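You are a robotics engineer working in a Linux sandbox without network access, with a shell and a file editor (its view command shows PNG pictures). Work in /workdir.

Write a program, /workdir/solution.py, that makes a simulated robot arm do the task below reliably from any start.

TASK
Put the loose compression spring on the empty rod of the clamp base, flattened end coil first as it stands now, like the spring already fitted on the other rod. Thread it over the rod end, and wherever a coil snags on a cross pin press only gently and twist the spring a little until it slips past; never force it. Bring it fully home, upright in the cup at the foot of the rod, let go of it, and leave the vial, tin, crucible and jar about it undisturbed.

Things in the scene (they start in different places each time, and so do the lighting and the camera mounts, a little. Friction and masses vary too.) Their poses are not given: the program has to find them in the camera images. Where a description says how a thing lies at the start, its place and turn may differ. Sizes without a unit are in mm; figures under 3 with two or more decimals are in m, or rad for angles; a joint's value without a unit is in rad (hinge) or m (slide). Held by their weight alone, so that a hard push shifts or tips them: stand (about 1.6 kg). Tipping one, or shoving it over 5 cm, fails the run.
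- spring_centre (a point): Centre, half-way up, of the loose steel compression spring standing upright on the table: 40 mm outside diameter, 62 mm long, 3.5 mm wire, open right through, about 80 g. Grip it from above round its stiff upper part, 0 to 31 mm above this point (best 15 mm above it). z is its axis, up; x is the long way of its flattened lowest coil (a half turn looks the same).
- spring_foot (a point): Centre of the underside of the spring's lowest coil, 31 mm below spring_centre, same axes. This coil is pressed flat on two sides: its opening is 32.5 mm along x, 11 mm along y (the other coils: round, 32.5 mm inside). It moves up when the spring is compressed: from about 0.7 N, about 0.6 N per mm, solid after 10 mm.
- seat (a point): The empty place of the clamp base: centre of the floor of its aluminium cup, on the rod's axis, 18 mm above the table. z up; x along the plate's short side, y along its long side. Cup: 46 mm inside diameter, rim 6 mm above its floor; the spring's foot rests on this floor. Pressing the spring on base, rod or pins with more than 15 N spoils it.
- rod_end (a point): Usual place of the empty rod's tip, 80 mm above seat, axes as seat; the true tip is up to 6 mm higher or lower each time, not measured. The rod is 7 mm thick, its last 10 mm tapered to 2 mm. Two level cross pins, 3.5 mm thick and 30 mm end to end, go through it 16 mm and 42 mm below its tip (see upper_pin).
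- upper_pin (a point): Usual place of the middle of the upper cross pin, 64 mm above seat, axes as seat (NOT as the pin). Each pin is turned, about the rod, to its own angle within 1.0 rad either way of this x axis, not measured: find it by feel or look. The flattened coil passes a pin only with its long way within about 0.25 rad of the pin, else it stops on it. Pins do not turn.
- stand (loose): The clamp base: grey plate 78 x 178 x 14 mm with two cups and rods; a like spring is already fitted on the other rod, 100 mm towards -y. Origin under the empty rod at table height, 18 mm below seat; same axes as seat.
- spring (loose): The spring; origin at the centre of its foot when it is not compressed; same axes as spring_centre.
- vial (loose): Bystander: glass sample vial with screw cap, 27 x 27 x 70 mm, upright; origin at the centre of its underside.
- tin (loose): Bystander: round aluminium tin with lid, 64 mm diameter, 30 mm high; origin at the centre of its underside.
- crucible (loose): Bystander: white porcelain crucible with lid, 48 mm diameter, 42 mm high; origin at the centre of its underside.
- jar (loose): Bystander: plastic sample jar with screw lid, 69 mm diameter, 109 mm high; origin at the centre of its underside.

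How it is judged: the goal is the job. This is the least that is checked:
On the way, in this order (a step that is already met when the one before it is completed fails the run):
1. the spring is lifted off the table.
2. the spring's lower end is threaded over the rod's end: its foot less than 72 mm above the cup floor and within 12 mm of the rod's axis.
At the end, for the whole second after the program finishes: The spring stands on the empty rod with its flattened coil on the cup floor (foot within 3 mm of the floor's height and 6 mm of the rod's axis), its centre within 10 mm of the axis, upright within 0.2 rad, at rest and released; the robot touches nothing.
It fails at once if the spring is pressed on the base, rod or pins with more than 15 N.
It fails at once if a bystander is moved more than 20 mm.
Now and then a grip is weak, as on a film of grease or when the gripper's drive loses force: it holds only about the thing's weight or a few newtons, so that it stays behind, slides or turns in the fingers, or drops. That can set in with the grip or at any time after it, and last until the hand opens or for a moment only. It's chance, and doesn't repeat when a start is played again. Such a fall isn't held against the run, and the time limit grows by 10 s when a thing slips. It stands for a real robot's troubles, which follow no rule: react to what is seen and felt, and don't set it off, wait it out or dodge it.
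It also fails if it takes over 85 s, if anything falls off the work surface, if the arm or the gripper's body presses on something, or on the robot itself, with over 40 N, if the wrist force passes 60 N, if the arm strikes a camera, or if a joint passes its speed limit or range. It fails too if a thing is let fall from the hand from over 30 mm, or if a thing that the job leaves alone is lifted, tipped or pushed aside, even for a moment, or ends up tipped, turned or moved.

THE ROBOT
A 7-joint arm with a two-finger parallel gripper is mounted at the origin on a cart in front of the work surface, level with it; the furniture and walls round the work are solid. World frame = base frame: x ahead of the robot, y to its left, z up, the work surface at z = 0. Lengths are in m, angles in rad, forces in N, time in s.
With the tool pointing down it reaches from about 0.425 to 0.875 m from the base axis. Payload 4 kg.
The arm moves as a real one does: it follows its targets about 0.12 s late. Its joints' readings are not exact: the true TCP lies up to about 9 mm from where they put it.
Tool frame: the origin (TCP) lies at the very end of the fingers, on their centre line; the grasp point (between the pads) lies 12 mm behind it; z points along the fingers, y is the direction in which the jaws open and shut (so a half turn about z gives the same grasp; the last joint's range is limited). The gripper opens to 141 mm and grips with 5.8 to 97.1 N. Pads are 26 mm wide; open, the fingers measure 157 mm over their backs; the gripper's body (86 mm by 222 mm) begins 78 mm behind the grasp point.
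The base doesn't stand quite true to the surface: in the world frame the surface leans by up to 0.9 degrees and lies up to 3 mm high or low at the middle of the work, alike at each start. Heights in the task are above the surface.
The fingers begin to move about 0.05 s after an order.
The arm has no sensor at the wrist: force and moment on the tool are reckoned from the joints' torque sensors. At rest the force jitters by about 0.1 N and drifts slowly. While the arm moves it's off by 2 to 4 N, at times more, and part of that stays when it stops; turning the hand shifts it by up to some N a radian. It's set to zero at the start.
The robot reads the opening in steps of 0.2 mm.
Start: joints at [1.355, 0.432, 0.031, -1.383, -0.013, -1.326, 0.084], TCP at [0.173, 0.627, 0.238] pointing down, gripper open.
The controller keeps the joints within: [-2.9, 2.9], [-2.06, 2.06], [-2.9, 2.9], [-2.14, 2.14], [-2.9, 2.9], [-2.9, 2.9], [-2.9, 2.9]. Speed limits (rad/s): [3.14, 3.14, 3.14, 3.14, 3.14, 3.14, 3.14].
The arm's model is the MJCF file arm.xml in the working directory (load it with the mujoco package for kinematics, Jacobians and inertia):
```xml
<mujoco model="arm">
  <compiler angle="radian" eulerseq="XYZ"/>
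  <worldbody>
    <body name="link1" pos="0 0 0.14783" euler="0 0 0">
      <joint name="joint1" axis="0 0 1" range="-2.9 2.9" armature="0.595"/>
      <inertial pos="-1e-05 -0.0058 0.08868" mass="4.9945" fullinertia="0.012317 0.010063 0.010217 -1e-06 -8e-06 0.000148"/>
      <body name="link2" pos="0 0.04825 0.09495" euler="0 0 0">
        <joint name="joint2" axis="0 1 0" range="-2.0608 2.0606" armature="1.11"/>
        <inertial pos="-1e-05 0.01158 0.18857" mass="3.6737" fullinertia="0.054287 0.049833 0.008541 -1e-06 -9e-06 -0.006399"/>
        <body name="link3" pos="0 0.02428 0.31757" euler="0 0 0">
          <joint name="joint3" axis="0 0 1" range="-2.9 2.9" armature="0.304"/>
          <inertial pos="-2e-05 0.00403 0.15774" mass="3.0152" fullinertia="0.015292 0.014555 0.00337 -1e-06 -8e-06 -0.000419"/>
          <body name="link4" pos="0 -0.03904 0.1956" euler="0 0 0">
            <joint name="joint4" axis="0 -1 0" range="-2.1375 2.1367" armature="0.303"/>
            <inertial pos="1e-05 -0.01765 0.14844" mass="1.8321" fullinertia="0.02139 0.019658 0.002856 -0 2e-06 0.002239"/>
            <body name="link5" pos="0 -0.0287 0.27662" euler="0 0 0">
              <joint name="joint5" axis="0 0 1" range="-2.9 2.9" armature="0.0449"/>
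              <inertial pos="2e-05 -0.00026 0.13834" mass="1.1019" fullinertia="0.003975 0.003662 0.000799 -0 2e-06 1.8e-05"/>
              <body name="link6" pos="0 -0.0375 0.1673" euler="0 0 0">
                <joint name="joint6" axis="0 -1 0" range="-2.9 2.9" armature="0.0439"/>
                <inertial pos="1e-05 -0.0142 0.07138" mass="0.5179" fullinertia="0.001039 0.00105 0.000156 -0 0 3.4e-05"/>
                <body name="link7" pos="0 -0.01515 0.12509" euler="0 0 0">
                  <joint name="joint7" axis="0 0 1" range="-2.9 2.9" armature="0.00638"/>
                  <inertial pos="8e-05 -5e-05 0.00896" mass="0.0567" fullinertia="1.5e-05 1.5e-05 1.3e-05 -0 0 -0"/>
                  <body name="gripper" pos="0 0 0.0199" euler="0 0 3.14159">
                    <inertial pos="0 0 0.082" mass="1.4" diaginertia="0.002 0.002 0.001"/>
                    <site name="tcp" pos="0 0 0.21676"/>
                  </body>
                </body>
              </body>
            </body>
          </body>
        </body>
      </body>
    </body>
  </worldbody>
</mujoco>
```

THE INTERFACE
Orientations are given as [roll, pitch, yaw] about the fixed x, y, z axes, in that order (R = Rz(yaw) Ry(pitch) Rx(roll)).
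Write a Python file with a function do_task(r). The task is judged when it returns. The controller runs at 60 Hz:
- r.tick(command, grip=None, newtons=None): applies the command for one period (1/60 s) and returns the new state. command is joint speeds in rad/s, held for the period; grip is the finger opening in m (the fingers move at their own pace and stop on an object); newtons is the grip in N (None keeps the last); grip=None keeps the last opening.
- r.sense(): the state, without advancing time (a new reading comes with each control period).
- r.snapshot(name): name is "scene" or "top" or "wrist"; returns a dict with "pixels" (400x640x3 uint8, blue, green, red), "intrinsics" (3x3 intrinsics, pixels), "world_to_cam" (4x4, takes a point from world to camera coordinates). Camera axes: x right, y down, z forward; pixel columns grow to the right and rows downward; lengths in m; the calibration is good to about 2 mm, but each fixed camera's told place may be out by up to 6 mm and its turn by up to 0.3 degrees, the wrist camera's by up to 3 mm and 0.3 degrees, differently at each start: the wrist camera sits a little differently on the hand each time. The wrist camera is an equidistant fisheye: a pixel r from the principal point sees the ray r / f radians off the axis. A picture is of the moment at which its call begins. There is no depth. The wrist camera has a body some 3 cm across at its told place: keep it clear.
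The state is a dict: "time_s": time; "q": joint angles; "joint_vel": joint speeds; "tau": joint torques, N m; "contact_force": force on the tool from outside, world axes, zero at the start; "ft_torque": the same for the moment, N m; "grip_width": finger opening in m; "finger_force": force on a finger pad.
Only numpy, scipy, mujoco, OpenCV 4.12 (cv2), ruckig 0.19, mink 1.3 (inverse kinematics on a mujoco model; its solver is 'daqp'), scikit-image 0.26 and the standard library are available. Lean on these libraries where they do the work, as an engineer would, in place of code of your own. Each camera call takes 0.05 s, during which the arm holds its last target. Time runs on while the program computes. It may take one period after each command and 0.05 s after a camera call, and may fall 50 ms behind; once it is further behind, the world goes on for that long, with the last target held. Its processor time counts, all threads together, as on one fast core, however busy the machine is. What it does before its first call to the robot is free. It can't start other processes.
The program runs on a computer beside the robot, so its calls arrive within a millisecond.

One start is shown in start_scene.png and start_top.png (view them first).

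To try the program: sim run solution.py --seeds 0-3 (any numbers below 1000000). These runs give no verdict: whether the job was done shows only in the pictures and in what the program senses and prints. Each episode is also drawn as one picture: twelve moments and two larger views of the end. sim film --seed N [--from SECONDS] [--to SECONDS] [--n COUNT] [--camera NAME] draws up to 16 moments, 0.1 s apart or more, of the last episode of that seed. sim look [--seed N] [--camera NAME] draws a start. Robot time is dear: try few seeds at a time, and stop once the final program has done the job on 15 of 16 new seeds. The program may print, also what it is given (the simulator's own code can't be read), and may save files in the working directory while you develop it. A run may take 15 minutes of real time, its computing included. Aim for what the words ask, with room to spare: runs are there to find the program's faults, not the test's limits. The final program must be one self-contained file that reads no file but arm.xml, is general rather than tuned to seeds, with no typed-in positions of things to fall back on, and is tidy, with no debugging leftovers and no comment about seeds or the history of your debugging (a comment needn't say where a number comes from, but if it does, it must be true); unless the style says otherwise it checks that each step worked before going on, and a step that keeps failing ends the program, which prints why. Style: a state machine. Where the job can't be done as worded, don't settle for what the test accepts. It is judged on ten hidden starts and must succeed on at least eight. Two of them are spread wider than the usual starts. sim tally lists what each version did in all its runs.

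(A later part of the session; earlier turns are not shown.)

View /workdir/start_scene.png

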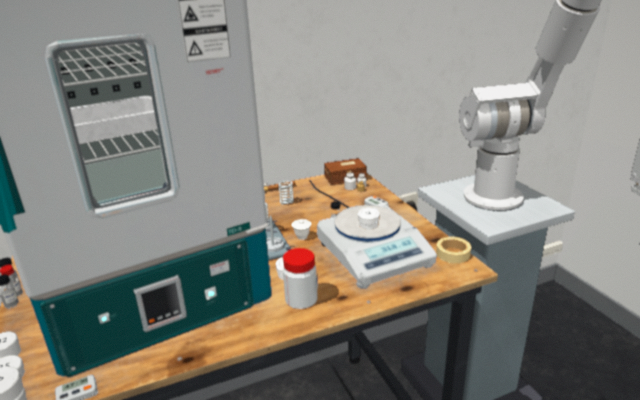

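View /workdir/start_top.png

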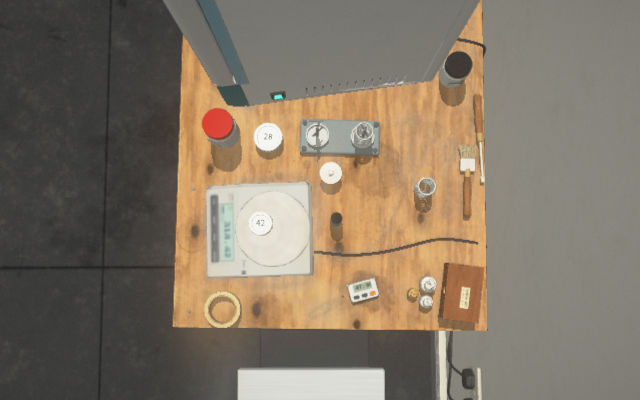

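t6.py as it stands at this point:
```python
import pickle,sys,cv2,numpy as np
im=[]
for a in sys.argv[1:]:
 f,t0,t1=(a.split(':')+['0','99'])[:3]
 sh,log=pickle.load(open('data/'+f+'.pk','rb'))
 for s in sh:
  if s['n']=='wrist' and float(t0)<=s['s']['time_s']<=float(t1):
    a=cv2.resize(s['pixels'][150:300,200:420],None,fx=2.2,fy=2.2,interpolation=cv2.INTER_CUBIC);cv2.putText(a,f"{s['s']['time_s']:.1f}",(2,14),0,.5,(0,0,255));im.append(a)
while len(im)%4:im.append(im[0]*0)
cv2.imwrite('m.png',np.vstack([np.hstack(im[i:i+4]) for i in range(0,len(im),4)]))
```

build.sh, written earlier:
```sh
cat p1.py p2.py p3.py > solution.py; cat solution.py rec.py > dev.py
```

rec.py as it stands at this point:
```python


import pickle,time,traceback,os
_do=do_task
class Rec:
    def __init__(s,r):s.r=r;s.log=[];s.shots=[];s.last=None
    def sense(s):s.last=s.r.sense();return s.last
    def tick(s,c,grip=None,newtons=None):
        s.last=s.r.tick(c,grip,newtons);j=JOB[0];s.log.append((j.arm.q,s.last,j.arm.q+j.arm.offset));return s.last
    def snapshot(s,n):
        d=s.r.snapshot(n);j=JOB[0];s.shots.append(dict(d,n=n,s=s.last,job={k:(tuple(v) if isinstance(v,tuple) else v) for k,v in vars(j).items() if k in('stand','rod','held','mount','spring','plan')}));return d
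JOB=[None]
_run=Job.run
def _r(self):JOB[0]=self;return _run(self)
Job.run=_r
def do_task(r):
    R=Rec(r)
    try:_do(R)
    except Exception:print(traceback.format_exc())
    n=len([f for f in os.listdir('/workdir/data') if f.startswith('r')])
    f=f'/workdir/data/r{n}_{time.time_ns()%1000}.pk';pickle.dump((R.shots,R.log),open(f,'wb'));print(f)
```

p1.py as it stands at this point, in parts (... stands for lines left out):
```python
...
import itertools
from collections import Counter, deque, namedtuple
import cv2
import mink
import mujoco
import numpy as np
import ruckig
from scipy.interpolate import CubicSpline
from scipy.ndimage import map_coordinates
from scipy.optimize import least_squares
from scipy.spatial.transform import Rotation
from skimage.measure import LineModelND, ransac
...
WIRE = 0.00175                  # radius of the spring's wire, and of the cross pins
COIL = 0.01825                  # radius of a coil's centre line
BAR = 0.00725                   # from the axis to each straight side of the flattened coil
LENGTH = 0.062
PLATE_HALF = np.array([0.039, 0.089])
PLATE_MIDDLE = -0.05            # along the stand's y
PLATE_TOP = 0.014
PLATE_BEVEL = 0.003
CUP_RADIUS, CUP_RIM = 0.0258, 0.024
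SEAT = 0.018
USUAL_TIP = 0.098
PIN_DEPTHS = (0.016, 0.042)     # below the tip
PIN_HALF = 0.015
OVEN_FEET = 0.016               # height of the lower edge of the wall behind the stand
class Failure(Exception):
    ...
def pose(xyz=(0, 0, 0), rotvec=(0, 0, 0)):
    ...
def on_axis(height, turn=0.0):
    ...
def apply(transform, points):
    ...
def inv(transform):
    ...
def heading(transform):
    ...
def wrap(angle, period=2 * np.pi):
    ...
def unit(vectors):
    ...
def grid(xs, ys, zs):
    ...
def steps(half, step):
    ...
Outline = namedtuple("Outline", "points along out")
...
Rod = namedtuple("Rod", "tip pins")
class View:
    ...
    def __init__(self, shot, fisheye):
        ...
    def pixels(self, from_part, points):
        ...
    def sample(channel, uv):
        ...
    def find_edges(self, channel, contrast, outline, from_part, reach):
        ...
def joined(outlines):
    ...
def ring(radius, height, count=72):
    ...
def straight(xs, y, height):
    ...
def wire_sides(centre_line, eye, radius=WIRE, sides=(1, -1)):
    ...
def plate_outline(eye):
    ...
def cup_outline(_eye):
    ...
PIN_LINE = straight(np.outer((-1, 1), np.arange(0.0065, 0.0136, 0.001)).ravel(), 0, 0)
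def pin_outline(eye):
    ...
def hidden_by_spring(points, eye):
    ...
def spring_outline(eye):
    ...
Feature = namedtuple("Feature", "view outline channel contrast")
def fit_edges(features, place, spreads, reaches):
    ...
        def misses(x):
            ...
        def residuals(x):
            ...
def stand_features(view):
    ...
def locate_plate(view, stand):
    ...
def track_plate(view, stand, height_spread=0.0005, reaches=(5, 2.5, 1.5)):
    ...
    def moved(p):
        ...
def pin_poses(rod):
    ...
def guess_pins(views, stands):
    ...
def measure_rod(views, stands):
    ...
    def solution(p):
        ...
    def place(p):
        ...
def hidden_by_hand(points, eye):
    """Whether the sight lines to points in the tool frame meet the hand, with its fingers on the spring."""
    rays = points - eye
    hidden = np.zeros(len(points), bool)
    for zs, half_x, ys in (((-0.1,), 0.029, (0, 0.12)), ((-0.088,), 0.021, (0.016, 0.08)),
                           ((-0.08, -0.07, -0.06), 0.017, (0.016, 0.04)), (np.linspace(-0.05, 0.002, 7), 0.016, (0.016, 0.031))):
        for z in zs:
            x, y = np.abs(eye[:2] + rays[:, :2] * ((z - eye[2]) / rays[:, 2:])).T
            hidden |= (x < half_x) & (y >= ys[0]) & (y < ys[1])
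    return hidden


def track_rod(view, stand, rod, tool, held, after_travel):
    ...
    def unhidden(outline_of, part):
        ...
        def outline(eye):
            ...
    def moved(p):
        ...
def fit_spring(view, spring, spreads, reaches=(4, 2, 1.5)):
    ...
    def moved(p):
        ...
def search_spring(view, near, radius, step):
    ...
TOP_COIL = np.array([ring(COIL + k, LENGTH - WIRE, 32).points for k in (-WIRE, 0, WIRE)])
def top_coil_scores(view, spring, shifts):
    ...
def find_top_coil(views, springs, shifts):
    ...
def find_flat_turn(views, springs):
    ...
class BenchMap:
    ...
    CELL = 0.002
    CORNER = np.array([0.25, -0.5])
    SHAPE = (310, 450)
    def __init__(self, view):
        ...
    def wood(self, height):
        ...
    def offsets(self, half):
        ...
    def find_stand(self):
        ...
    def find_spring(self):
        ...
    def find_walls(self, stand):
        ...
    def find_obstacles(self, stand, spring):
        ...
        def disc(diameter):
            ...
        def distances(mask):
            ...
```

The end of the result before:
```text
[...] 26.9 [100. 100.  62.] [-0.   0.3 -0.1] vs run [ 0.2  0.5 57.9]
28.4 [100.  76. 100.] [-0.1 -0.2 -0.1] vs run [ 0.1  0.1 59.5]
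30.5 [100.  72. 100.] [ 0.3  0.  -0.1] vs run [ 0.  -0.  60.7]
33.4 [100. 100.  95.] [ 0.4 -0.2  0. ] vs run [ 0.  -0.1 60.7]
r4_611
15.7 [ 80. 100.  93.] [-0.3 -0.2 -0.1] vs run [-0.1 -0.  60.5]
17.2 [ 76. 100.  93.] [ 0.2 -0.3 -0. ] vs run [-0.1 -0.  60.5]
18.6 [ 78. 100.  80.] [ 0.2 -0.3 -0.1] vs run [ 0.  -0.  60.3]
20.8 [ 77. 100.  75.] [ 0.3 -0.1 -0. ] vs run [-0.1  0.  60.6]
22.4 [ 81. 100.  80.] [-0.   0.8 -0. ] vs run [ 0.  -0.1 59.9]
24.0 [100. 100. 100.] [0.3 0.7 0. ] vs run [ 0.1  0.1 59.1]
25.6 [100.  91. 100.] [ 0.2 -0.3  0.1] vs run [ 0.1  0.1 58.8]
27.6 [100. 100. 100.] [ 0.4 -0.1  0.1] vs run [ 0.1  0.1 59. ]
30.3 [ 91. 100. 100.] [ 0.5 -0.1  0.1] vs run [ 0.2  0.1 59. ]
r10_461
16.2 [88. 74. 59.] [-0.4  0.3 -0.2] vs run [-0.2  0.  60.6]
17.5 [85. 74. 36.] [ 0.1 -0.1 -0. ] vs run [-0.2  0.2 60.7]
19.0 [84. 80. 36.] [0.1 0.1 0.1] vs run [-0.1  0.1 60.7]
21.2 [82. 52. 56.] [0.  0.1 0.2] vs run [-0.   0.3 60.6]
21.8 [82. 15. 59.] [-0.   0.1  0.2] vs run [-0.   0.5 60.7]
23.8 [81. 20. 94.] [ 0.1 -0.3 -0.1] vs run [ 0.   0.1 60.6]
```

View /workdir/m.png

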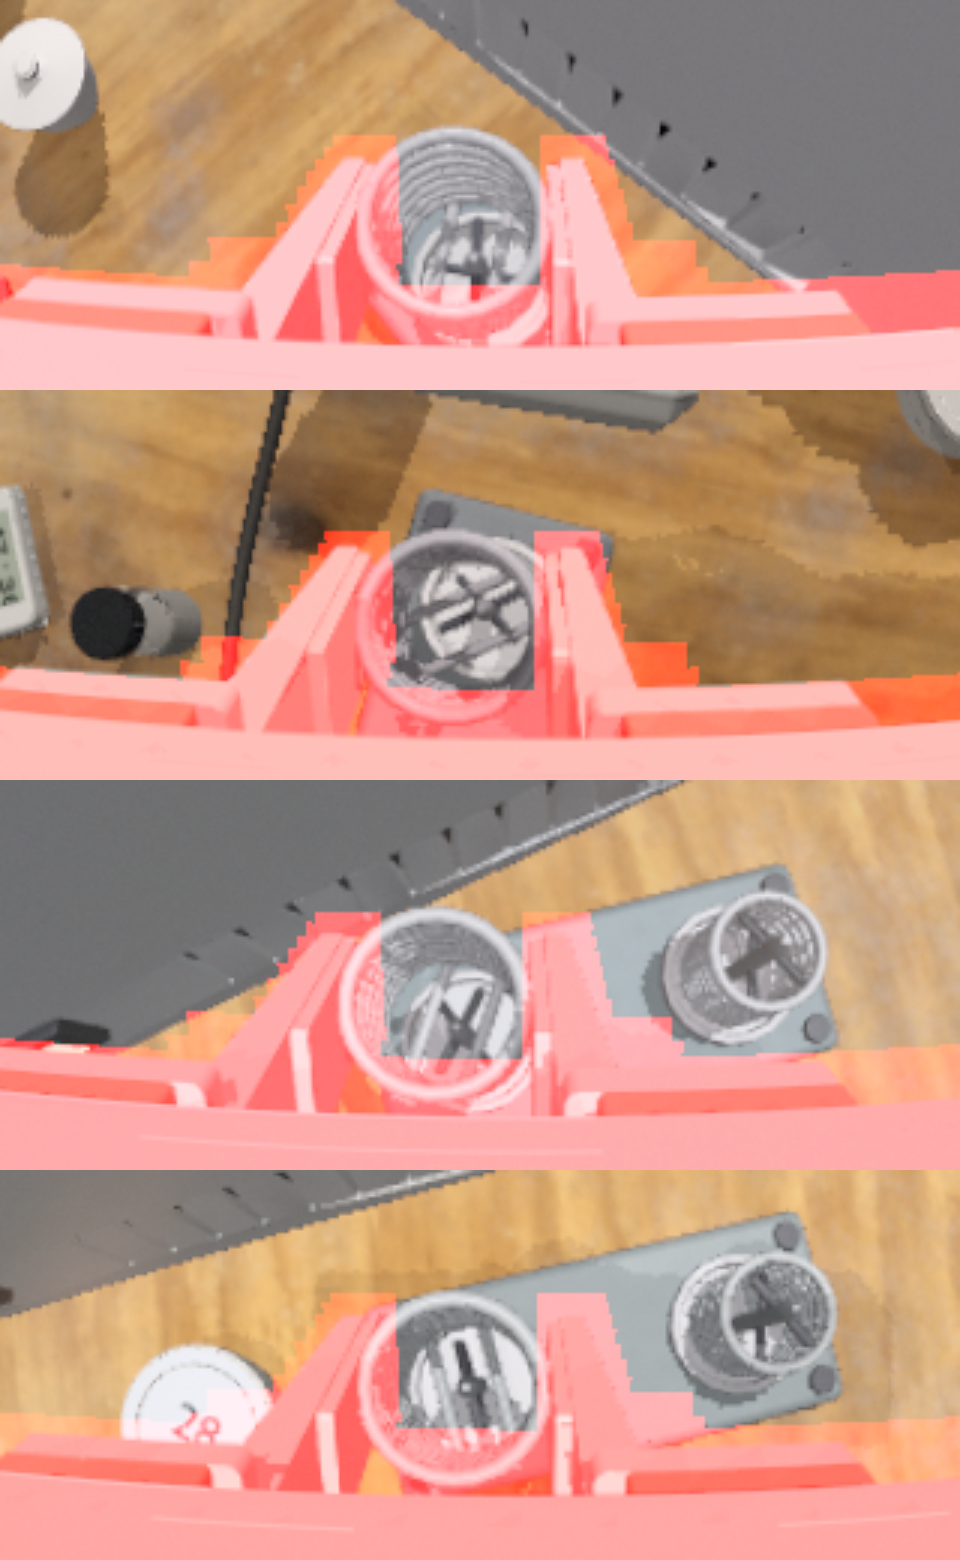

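```bash
cd /workdir; sed -i 's/(((-0.1,), 0.029, (0, 0.12))/(((-0.108,), 0.026, (0, 0.12))/' p1.py; python - <<'E'
s=open('rec.py').read()
s=s.replace("        s.last=s.r.tick(c,grip,newtons)","""        I=globals().get('INJ')
        if I and I[0] in MARK and not MARK.get('over'):
            dt=s.last['time_s']-MARK[I[0]]-I[1]
            if dt>0 and (dt>I[2] or grip>.05):MARK['over']=1
            elif dt>0:grip=I[3] if len(I)>3 else .0415
        s.last=s.r.tick(c,grip,newtons)""")
s=s.replace("JOB=[None]","""JOB=[None];MARK={}
_say=Job.say
def _s(self,t):
    if t=='choose grasp' and t not in MARK and 'PINERR' in globals():self.rod=self.rod._replace(pins=self.rod.pins+PINERR)
    MARK.setdefault(t,self.arm.state['time_s']);_say(self,t)
Job.say=_s""")
open('rec.py','w').write(s)
E
sh build.sh
cat > inj.sh <<'E'
# name seed setting
(cat dev.py; echo "$3") > dev_$1.py; sim run dev_$1.py --seeds $2 > out_$1.txt 2>&1
E
sh inj.sh A 1 "INJ=('pass lower pin',.3,99)" ; sh inj.sh B 12 "INJ=('thread',1.6,.5)"; sh inj.sh C 34 "INJ=('carry',1.5,.5)"; sh inj.sh E 23 "PINERR=np.array([.42,-.45])"; for k in A B C E; do echo == $k; awk '/choose grasp/{p=1} p||/^seed|peaks/' out_$k.txt | cut -c1-170; done
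```

```text
== A
seed 1: ran (26.37 s, 0.81 s of it while the program computed)
  peaks (forces smoothed over 0.04 s; joint_speed as a share of its limit): {'wrist_N': 3.4, 'joint_speed': 0.61}
      6.2 s  choose grasp
      6.2 s    #[-0.111  0.617] 0.024241910425250313 lean 0.38 grasp 0.57 bench 0
      6.2 s  grasp spring
      7.8 s    #0.92 0.99 [-0.436  2.311 -4.008] -0.04
     10.9 s    #held 0.84 [0.835 1.679 0.265] [-0.004  0.011] -0.001 w 0.0388 15.0
     11.9 s    #held 0.85 [-0.036 -0.007  0.015] [0.001 0.   ] 0.001 w 0.0388 15.0
     11.9 s  carry
     13.1 s    #held 0.86 [ 0.088 -0.024  0.061] [-0.001 -0.001] 0.004 w 0.0388 15.0
     13.9 s  thread
     14.2 s    #rod [0.9 1.  1. ] moved [-0.1  0.3  0.3] foot [ -0.7  -0.5 118.6] turn -0.12 slid [-0. -0. -4.] 0.82 0.82 w 0.0388 15.0
     15.4 s    #rod [0.88 0.96 1.  ] moved [ 0.1 -0.   0.2] foot [  0.1  -0.  102. ] turn -0.11 slid [-0. -0. -4.] 0.83 0.83 w 0.0388 15.0
     16.6 s    #lower True 89.2 0.6
     16.9 s    #rod [0.86 1.   0.92] moved [ 0.2 -0.1  0.1] foot [-0.2  0.1 89. ] turn -0.11 slid [ 0.5 -0.  -2. ] 0.87 0.87 w 0.0388 15.0
     18.8 s    #lower True 65.3 -0.5
     19.0 s    #rod [0.82 0.96 1.  ] moved [ 0.2 -0.3 -0.1] foot [-0.1  0.3 65.2] turn -0.11 slid [ 0.5 -0.  -2. ] 0.86 0.86 w 0.0388 15.0
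     19.0 s  pass lower pin
     20.6 s    #rod [0.92 0.56 0.92] moved [-0.1 -0.3  0.3] foot [ 0.1  0.3 64.8] turn 0.13 slid [  0.5  -6.  -25. ] 0.83 0.25 w 0.0416 0.0
     20.6 s    the spring has slid -25 mm in the fingers
     20.6 s    the spring is no longer gripped by its upper part
     20.6 s  after slip
     20.6 s  let go
     22.7 s  inspect
     23.2 s    #plate 0.66
     24.0 s    #plate 0.84
     24.8 s    #plate 0.70
     24.8 s    #inspect [ 0.5 -2.  17. ] 0.84
     24.8 s  the spring stands in the cup
    /workdir/data/r11_599.pk
seed 1 drawn, picture: /workdir/pics/film_14_1.png
1 run
== B
seed 12: ran (25.19 s, 0.56 s of it while the program computed)
  peaks (forces smoothed over 0.04 s; joint_speed as a share of its limit): {'wrist_N': 3.63, 'joint_speed': 0.63}
      6.0 s  choose grasp
      6.0 s    #[-0.497  0.297] 0.024494910819743386 lean 0.38 grasp -2.76 bench 0
      6.0 s  grasp spring
      8.2 s    #0.76 0.87 [-2.642 -0.539 -1.02 ] -0.06
     11.4 s    #held 0.73 [-1.386 -0.244 -1.608] [-0.001  0.018] 0.004 w 0.0385 14.9
     12.3 s    #held 0.73 [ 0.131 -0.053 -0.084] [-0.002  0.   ] 0.001 w 0.0385 14.9
     12.3 s  carry
     13.6 s    #held 0.76 [ 0.149  0.029 -0.167] [-0.003 -0.001] 0.006 w 0.0385 14.9
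     15.5 s  thread
     15.7 s    #rod [0.91 0.96 1.  ] moved [-0.3  0.2 -0.2] foot [ -1.8  -0.3 119.7] turn -0.49 slid [-0. -0.  0.] 0.97 0.97 w 0.0385 14.9
     17.0 s    #rod [0.88 1.   1.  ] moved [ 0.1 -0.  -0.2] foot [ -0.    0.1 102.5] turn -0.50 slid [-0.5 -0.  -2. ] 1.00 1.00 w 0.0385 14.9
     17.8 s    the spring has left the fingers
     17.8 s  after slip
     17.8 s  let go
     19.1 s  inspect
     19.6 s    #plate 0.78
     20.4 s    #plate 0.82
     21.2 s    #plate 0.74
     21.2 s    #inspect [-6.5 12.  72. ] 0.36
     21.2 s    the spring is not on the rod
     21.2 s  search bench
     23.8 s    #0.44
    Stopped: the spring does not stand anywhere on the bench
    /workdir/data/r12_786.pk
seed 12 drawn, picture: /workdir/pics/film_15_12.png
1 run
== C
seed 34: ran (22.08 s, 1.12 s of it while the program computed)
  peaks (forces smoothed over 0.04 s; joint_speed as a share of its limit): {'wrist_N': 3.51, 'joint_speed': 0.66}
      6.3 s  choose grasp
      6.3 s    #[0.619 0.707] 0.02706411603497529 lean 0.38 grasp 1.09 bench 0
      6.3 s  grasp spring
      8.2 s    #0.93 1.00 [-0.029  0.108 -1.22 ] -0.02
     11.4 s    #held 0.87 [0.821 1.388 0.236] [0.003 0.012] 0.014 w 0.0386 15.0
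     12.3 s    #held 0.88 [ 0.088 -0.045  0.095] [-0.002  0.001] -0.001 w 0.0386 15.0
     12.3 s  carry
     13.6 s    #held 0.86 [-0.141 -0.004 -0.264] [ 0.003 -0.   ] 0.004 w 0.0386 15.0
     14.4 s    the spring has left the fingers
     14.4 s  after slip
     14.4 s  let go
     15.6 s  inspect
     16.1 s    #plate 0.77
     16.9 s    #plate 0.82
     17.7 s    #plate 0.71
     17.7 s    #inspect [ 1.5 -3.  57. ] 0.37
     17.7 s    the spring is not on the rod
     17.7 s  search bench
     20.6 s    #0.43
    Stopped: the spring does not stand anywhere on the bench
    /workdir/data/r13_649.pk
seed 34 drawn, picture: /workdir/pics/film_16_34.png
1 run
== E
seed 23: ran (47.91 s, 0.86 s of it while the program computed)
  peaks (forces smoothed over 0.04 s; joint_speed as a share of its limit): {'wrist_N': 3.7, 'joint_speed': 0.64}
      5.7 s  choose grasp
      5.7 s    #[1.172 2.061] 0.018393799662590027 lean 0.28 grasp -1.97 bench 0
      5.7 s  grasp spring
      7.0 s    #0.88 0.98 [ 1.241  1.942 -2.236] -0.05
     10.2 s    #held 0.84 [1.176 0.522 0.158] [-0.001 -0.002] 0.004 w 0.0388 15.0
     11.1 s    #held 0.83 [ 0.085  0.104 -0.128] [-0.002 -0.002] -0.004 w 0.0388 15.0
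     11.1 s  carry
     12.4 s    #held 0.75 [ 0.125 -0.042 -0.091] [-0.002  0.001] -0.000 w 0.0388 15.0
     13.5 s  thread
     13.7 s    #rod [0.93 0.   0.  ] moved [-0.3  1.  -0.4] foot [  0.3  -2.1 119.6] turn 1.17 slid [-0.5 -0.5  3. ] 0.73 0.70 w 0.0388 15.0
     14.8 s    #rod [0.91 0.   0.  ] moved [ 0.2 -0.1 -0.1] foot [ -0.2   0.  106.1] turn 1.17 slid [-0.5 -0.5  3. ] 0.74 0.68 w 0.0388 15.0
     16.1 s    #lower True 93.2 -1.1
     16.3 s    #rod [0.9 0.  0. ] moved [ 0.1 -0.  -0.1] foot [-0.1  0.1 93. ] turn 1.17 slid [-0.5 -0.5  3. ] 0.74 0.73 w 0.0388 15.0
     17.6 s    #lower False 79.8 3.7
     17.6 s    snagged 67 mm above the cup floor, twisting
     19.8 s    #rod [0.89 0.   0.12] moved [ 0.   0.1 -0.1] foot [ 0.2  0.2 85.1] turn 1.37 slid [-0.   0.5  0. ] 0.61 0.61 w 0.0388 15.0
     20.5 s    #lower False 81.0 3.8
     20.5 s    snagged 68 mm above the cup floor, twisting
     22.9 s    #rod [0.9 0.  0. ] moved [ 0.1 -0.1  0. ] foot [-0.3 -0.7 86.3] turn 1.17 slid [-0.5 -0.5  3. ] 0.75 0.75 w 0.0388 15.0
     24.4 s    #rod [0.9 0.  0. ] moved [ 0.  -0.1 -0. ] foot [-0.1  0.1 86.1] turn 0.97 slid [ 0.5  0.5 -2. ] 0.81 0.81 w 0.0388 15.0
     25.9 s    #lower True 69.3 0.9
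     26.1 s    #rod [0.88 0.   0.11] moved [ 0.2 -0.1 -0. ] foot [-0.2  0.1 69.1] turn 0.97 slid [-0. -0.  1.] 0.84 0.84 w 0.0388 15.0
     26.1 s  pass lower pin
     27.8 s    #rod [0.88 0.   0.  ] moved [-0.1  0.1 -0.2] foot [ 0.2  0.6 69. ] turn 1.25 slid [-0.5 -0.   2. ] 0.71 0.71 w 0.0388 15.0
     29.5 s    #rod [0.88 0.   0.22] moved [-0.1  0.5 -0.1] foot [-0.1 -1.  69.2] turn 1.51 slid [-5. -2. 25.] 0.64 0.44 w 0.0388 15.0
     31.2 s    #rod [0.86 0.   0.11] moved [-0.   0.7  0. ] foot [-0.7 -0.7 68.5] turn 1.79 slid [-5.5 -2.  26. ] 0.60 0.59 w 0.0388 15.0
     32.9 s    #rod [0.84 0.   0.  ] moved [0.1 0.9 0.1] foot [ 0.2 -0.8 69.7] turn 2.06 slid [ 0.5 -0.  -3. ] 0.63 0.68 w 0.0388 15.0
     34.4 s    #lower False 52.6 3.8
     34.4 s    snagged 40 mm above the cup floor, twisting
     36.7 s    #rod [0.96 0.   0.  ] moved [0.4 0.5 0.1] foot [-0.5 -1.  57.8] turn 2.26 slid [ 0.5 -1.   1. ] 0.61 0.62 w 0.0388 15.0
     37.7 s    #lower True 48.4 1.3
     37.9 s    #rod [0.96 0.   0.1 ] moved [0.1 0.1 0.1] foot [-0.  -0.1 48. ] turn 2.26 slid [-0. -1.  1.] 0.68 0.70 w 0.0388 15.0
     37.9 s  bring home
     40.5 s    #lower True 14.6 2.5
     40.5 s  let go
     42.9 s  inspect
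     44.7 s    #plate 0.93
     45.5 s    #plate 0.90
     46.2 s    #plate 0.91
     46.2 s    #inspect [-0. -0. 21.] 0.83
     46.2 s  the spring stands in the cup
    /workdir/data/r14_10.pk
seed 23 drawn, picture: /workdir/pics/film_17_23.png
1 run
```

```bash
cd /workdir; python t6.py r11_599:19:25 r12_786:17:25 r13_649:14:25; python -c "
import pickle,cv2,numpy as np
a=cv2.imread('m.png');t=[cv2.resize([s for s in pickle.load(open(f'data/{f}.pk','rb'))[0] if s['n']=='top'][-1]['pixels'][50:300,170:490],(968,756),interpolation=cv2.INTER_CUBIC) for f in('r12_786','r13_649')]
cv2.imwrite('m.png',np.vstack([a,np.hstack(t)]))"
```

View /workdir/m.png

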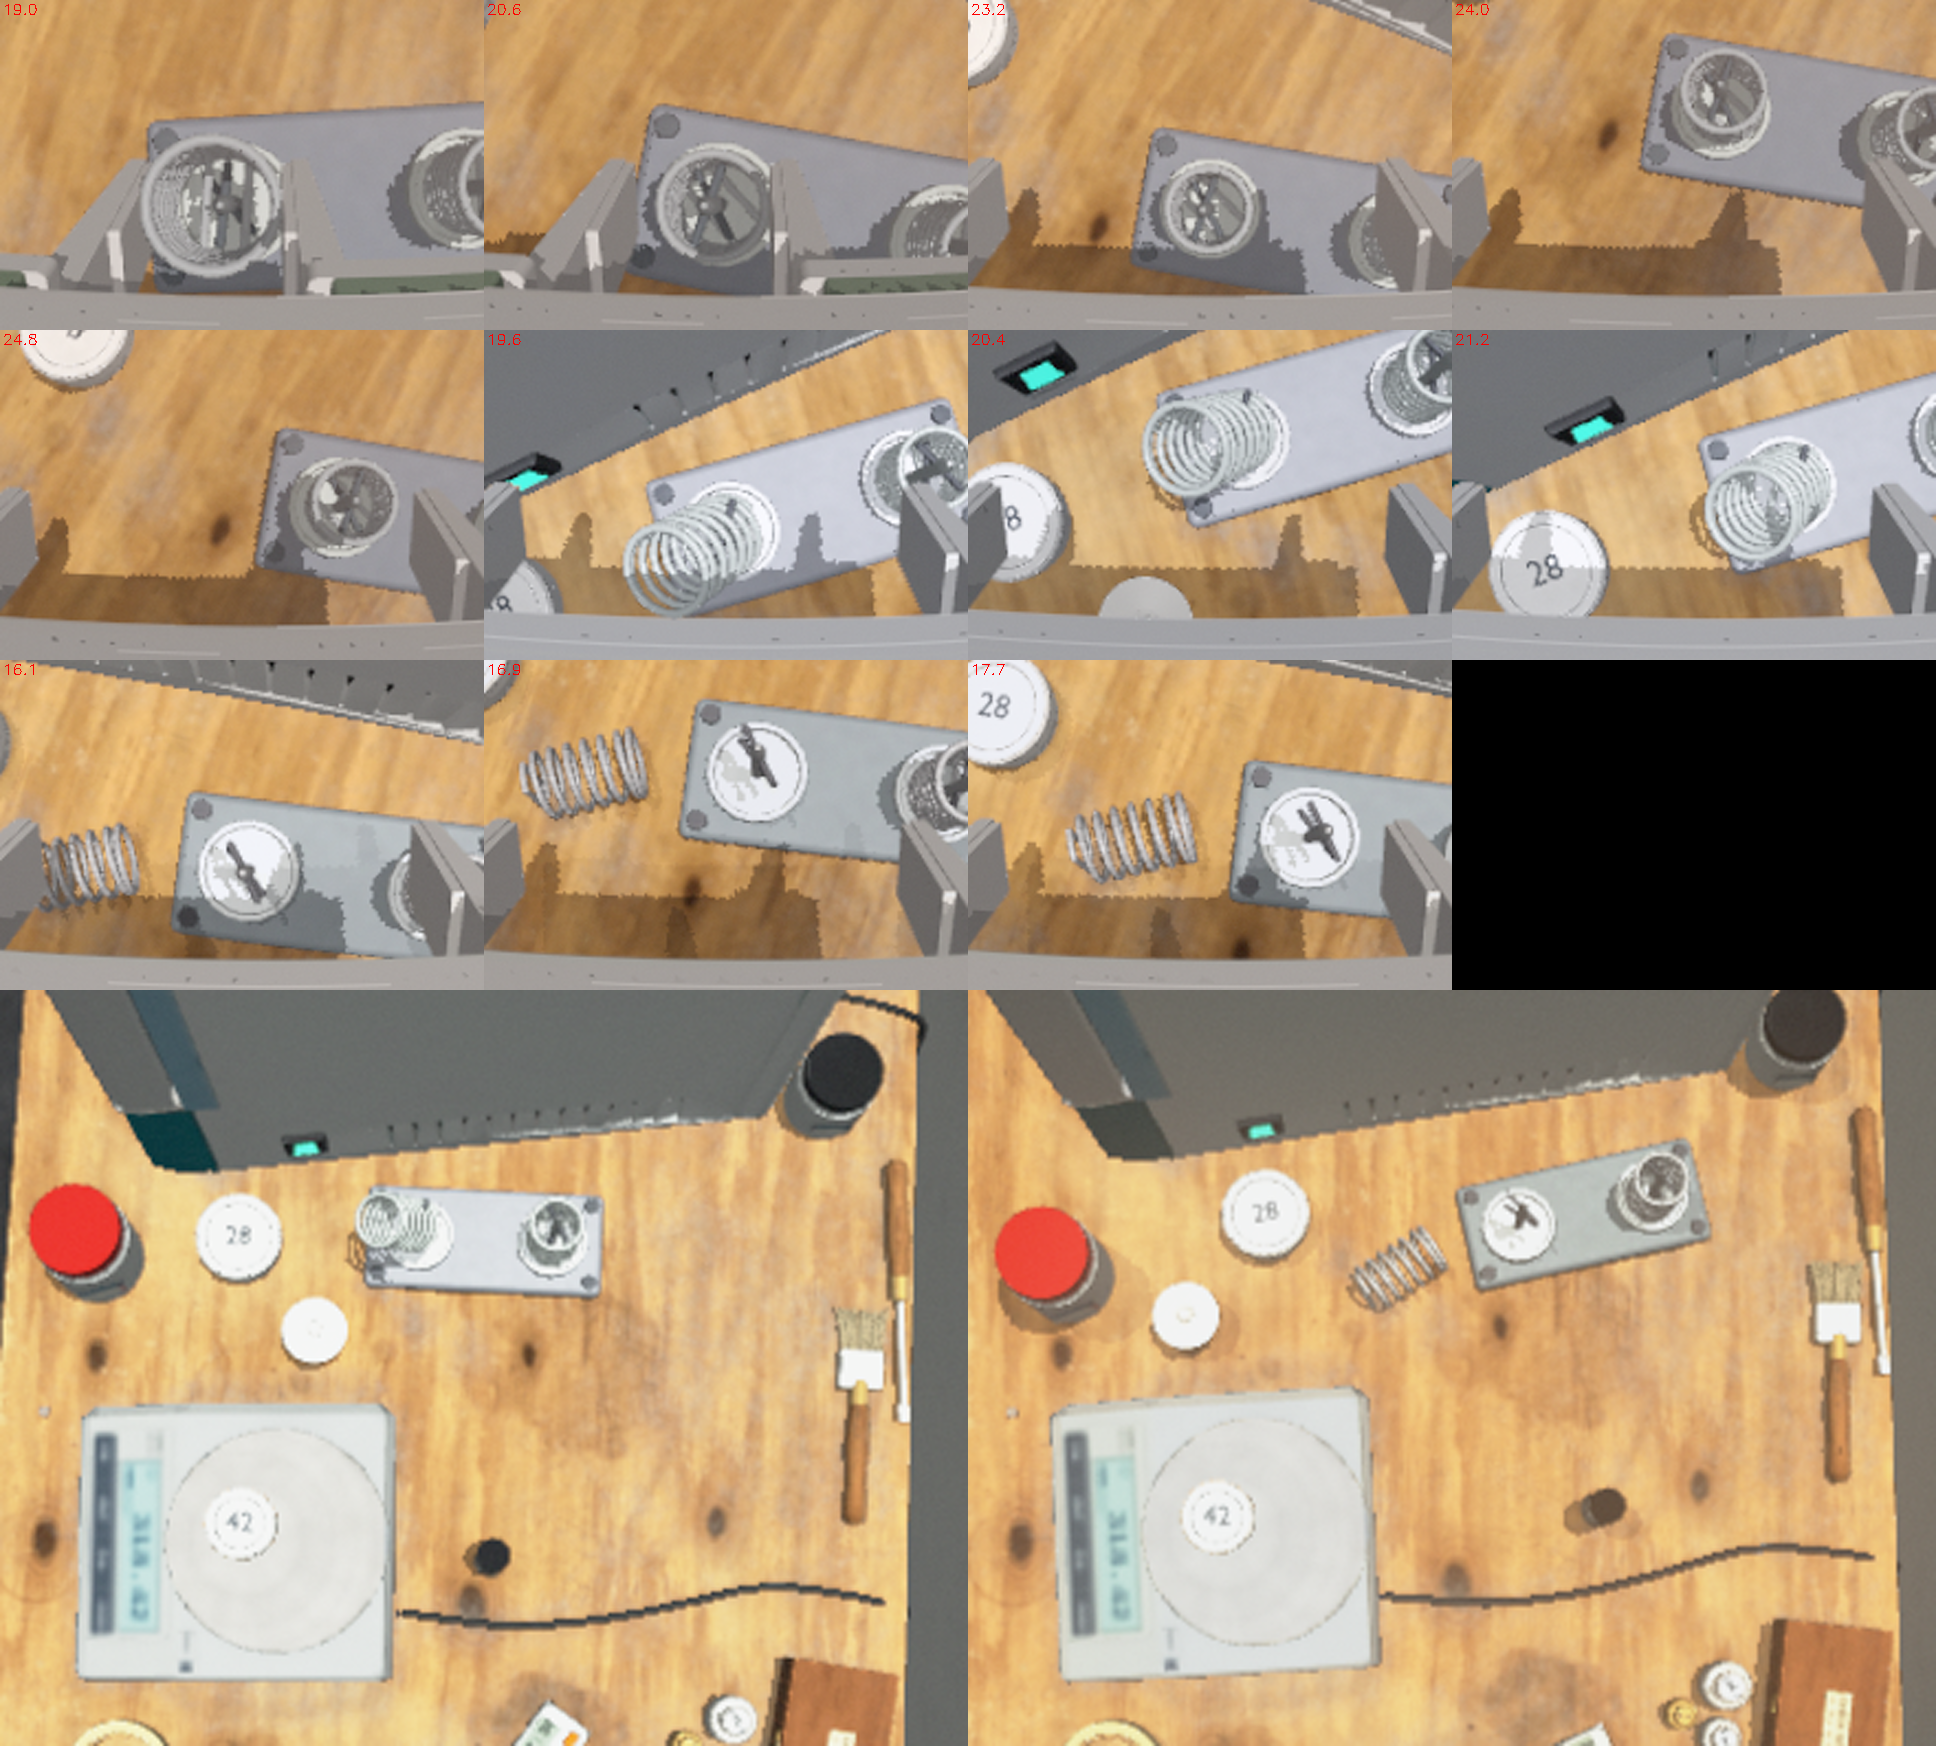

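```bash
cd /workdir; cat > brief.sh <<'E'
grep -E "^seed.*ran|peaks|Stopped|#Rod|lean|inspect \[|data/|^ +[0-9.]+ s    [a-z]|cup$|Error|line " $1 | sed 's/(forces smoothed.*limit)//; s/np.float64//' | cut -c1-175
E
sim run dev.py --seeds 27,100-108 > out.txt; sh brief.sh out.txt; grep -o "w 0.0[0-9]* [0-9.]*$" out.txt | sort | uniq -c
```

```text
seed 27: ran (41.86 s, 1.09 s of it while the program computed)
  peaks : {'wrist_N': 3.44, 'joint_speed': 0.66}
      6.2 s    #Rod(tip=(0.1040512429222332), pins=array([ 0.578, -0.979])) [0.672 0.958 0.938 0.969] [ 3.668 -1.864  0.079] [ 0.024 -0.006  1.   ] wall 0.055
      6.2 s    #[ 0.408 -0.809] 0.010568413309716761 lean 0.58 grasp -2.86 bench 0
     40.1 s    #inspect [-1.5 -0.  19. ] 0.96
     40.1 s  the spring stands in the cup
    /workdir/data/r17_119.pk
seed 100: ran (33.49 s, 1.09 s of it while the program computed)
  peaks : {'wrist_N': 3.13, 'joint_speed': 0.66}
      6.3 s    #Rod(tip=(0.10476582280329834), pins=array([0.197, 0.58 ])) [0.683 0.969 0.789 0.789] [ 1.872  0.451 -0.115] [ 0.03  -0.01   0.999] wall 0.176
      6.3 s    #[0.237 0.54 ] 0.024261566565787193 lean 0.38 grasp 0.32 bench 0
     31.8 s    #inspect [-0.5 -0.5 18. ] 0.91
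     31.8 s  the spring stands in the cup
    /workdir/data/r18_912.pk
seed 101: ran (31.67 s, 0.92 s of it while the program computed)
  peaks : {'wrist_N': 3.57, 'joint_speed': 0.66}
      6.2 s    #Rod(tip=(0.09489872170398977), pins=array([0.835, 0.763])) [0.781 0.974 0.812 0.656] [ 2.632  0.451 -0.194] [ 0.026 -0.009  1.   ] wall 0.115
      6.2 s    #[0.799 0.799] 0.015102841574448909 lean 0.38 grasp 2.15 bench 0
     30.0 s    #inspect [-1.  -0.5 22. ] 0.89
     30.0 s  the spring stands in the cup
    /workdir/data/r15_923.pk
seed 102: ran (34.05 s, 0.88 s of it while the program computed)
  peaks : {'wrist_N': 3.54, 'joint_speed': 0.37}
      5.9 s    #Rod(tip=(0.10052971581593036), pins=array([-0.072,  0.783])) [0.791 0.932 0.953 0.984] [ 1.112 -1.319  0.045] [ 0.026 -0.009  1.   ] wall 0.245
      5.9 s    #[-0.032  0.743] 0.02536262094638283 lean 0.38 grasp -1.96 bench 0
     32.4 s    #inspect [-1. -0. 17.] 0.71
     32.4 s  the spring stands in the cup
    /workdir/data/r16_861.pk
seed 103: ran (34.08 s, 1.07 s of it while the program computed)
  peaks : {'wrist_N': 3.52, 'joint_speed': 0.66}
      6.2 s    #Rod(tip=(0.10518815969789991), pins=array([-0.794, -0.424])) [0.782 0.974 0.789 0.828] [ 3.127 -0.154 -0.156] [ 0.029 -0.013  1.   ] wall 0.104
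      6.2 s    #[-0.754 -0.464] 0.031964233148631865 lean 0.38 grasp 2.28 bench 0
     32.5 s    #inspect [-1.   0.5 19. ] 0.71
     32.5 s  the spring stands in the cup
    /workdir/data/r20_954.pk
seed 104: ran (32.07 s, 1.2 s of it while the program computed)
  peaks : {'wrist_N': 3.71, 'joint_speed': 0.63}
      6.5 s    #Rod(tip=(0.09716334561620037), pins=array([0.502, 0.474])) [0.69  0.969 0.766 0.648] [ 1.754  0.289 -0.138] [ 0.028 -0.005  1.   ] wall 0.150
      6.5 s    #[0.488 0.488] 0.03933670490385273 lean 0.38 grasp 3.07 bench 0
     30.5 s    #inspect [-1.  -0.5 17. ] 0.75
     30.5 s  the spring stands in the cup
    /workdir/data/r19_740.pk
seed 105: ran (38.72 s, 1.18 s of it while the program computed)
  peaks : {'wrist_N': 3.59, 'joint_speed': 0.62}
      6.3 s    #Rod(tip=(0.09774104888719473), pins=array([-0.587,  0.771])) [0.7   0.953 0.938 0.805] [ 4.166 -1.548  0.047] [ 0.026 -0.008  1.   ] wall 0.049
      6.3 s    #[-0.417  0.601] 0.013993860739766004 lean 0.58 grasp -2.58 bench 0
     37.1 s    #inspect [-0.5 -1.  16. ] 0.78
     37.1 s  the spring stands in the cup
    /workdir/data/r21_831.pk
seed 106: ran (32.9 s, 0.95 s of it while the program computed)
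  peaks : {'wrist_N': 3.68, 'joint_speed': 0.66}
      5.7 s    #Rod(tip=(0.10343545380569005), pins=array([-0.721, -0.351])) [0.838 0.974 0.812 0.734] [ 1.322  0.565 -0.222] [ 0.025 -0.01   1.   ] wall 0.205
      5.7 s    #[-0.681 -0.391] 0.021279575247528403 lean 0.38 grasp -1.53 bench 0
     31.2 s    #inspect [-0.5  0.5 18. ] 0.78
     31.2 s  the spring stands in the cup
    /workdir/data/r22_671.pk
seed 107: ran (37.9 s, 1.07 s of it while the program computed)
  peaks : {'wrist_N': 3.71, 'joint_speed': 0.66}
      6.4 s    #Rod(tip=(0.09923384998135995), pins=array([-0.85 , -0.165])) [0.735 0.984 0.914 0.914] [ 3.059 -1.609  0.055] [ 0.02  -0.014  1.   ] wall 0.234
      6.4 s    #[-0.81  -0.205] 0.023900844241458993 lean 0.38 grasp 2.49 bench 0
     36.3 s    #inspect [-1.   0.5 16. ] 0.95
     36.3 s  the spring stands in the cup
    /workdir/data/r23_778.pk
seed 108: ran (35.09 s, 0.82 s of it while the program computed)
  peaks : {'wrist_N': 4.09, 'joint_speed': 0.63}
      6.2 s    #Rod(tip=(0.09624351917113379), pins=array([-0.847, -0.051])) [0.714 0.99  0.914 0.953] [ 1.466  0.415 -0.22 ] [ 0.023 -0.015  1.   ] wall 0.103
      6.2 s    #[-0.727 -0.171] 0.027235438120065975 lean 0.38 grasp -2.49 bench 0
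     33.4 s    #inspect [-0.5  0.5 22. ] 0.91
     33.4 s  the spring stands in the cup
    /workdir/data/r24_916.pk
     17 w 0.0383 15.0
     10 w 0.0385 11.6
     24 w 0.0385 15.0
     29 w 0.0386 15.0
     21 w 0.0388 15.0
```

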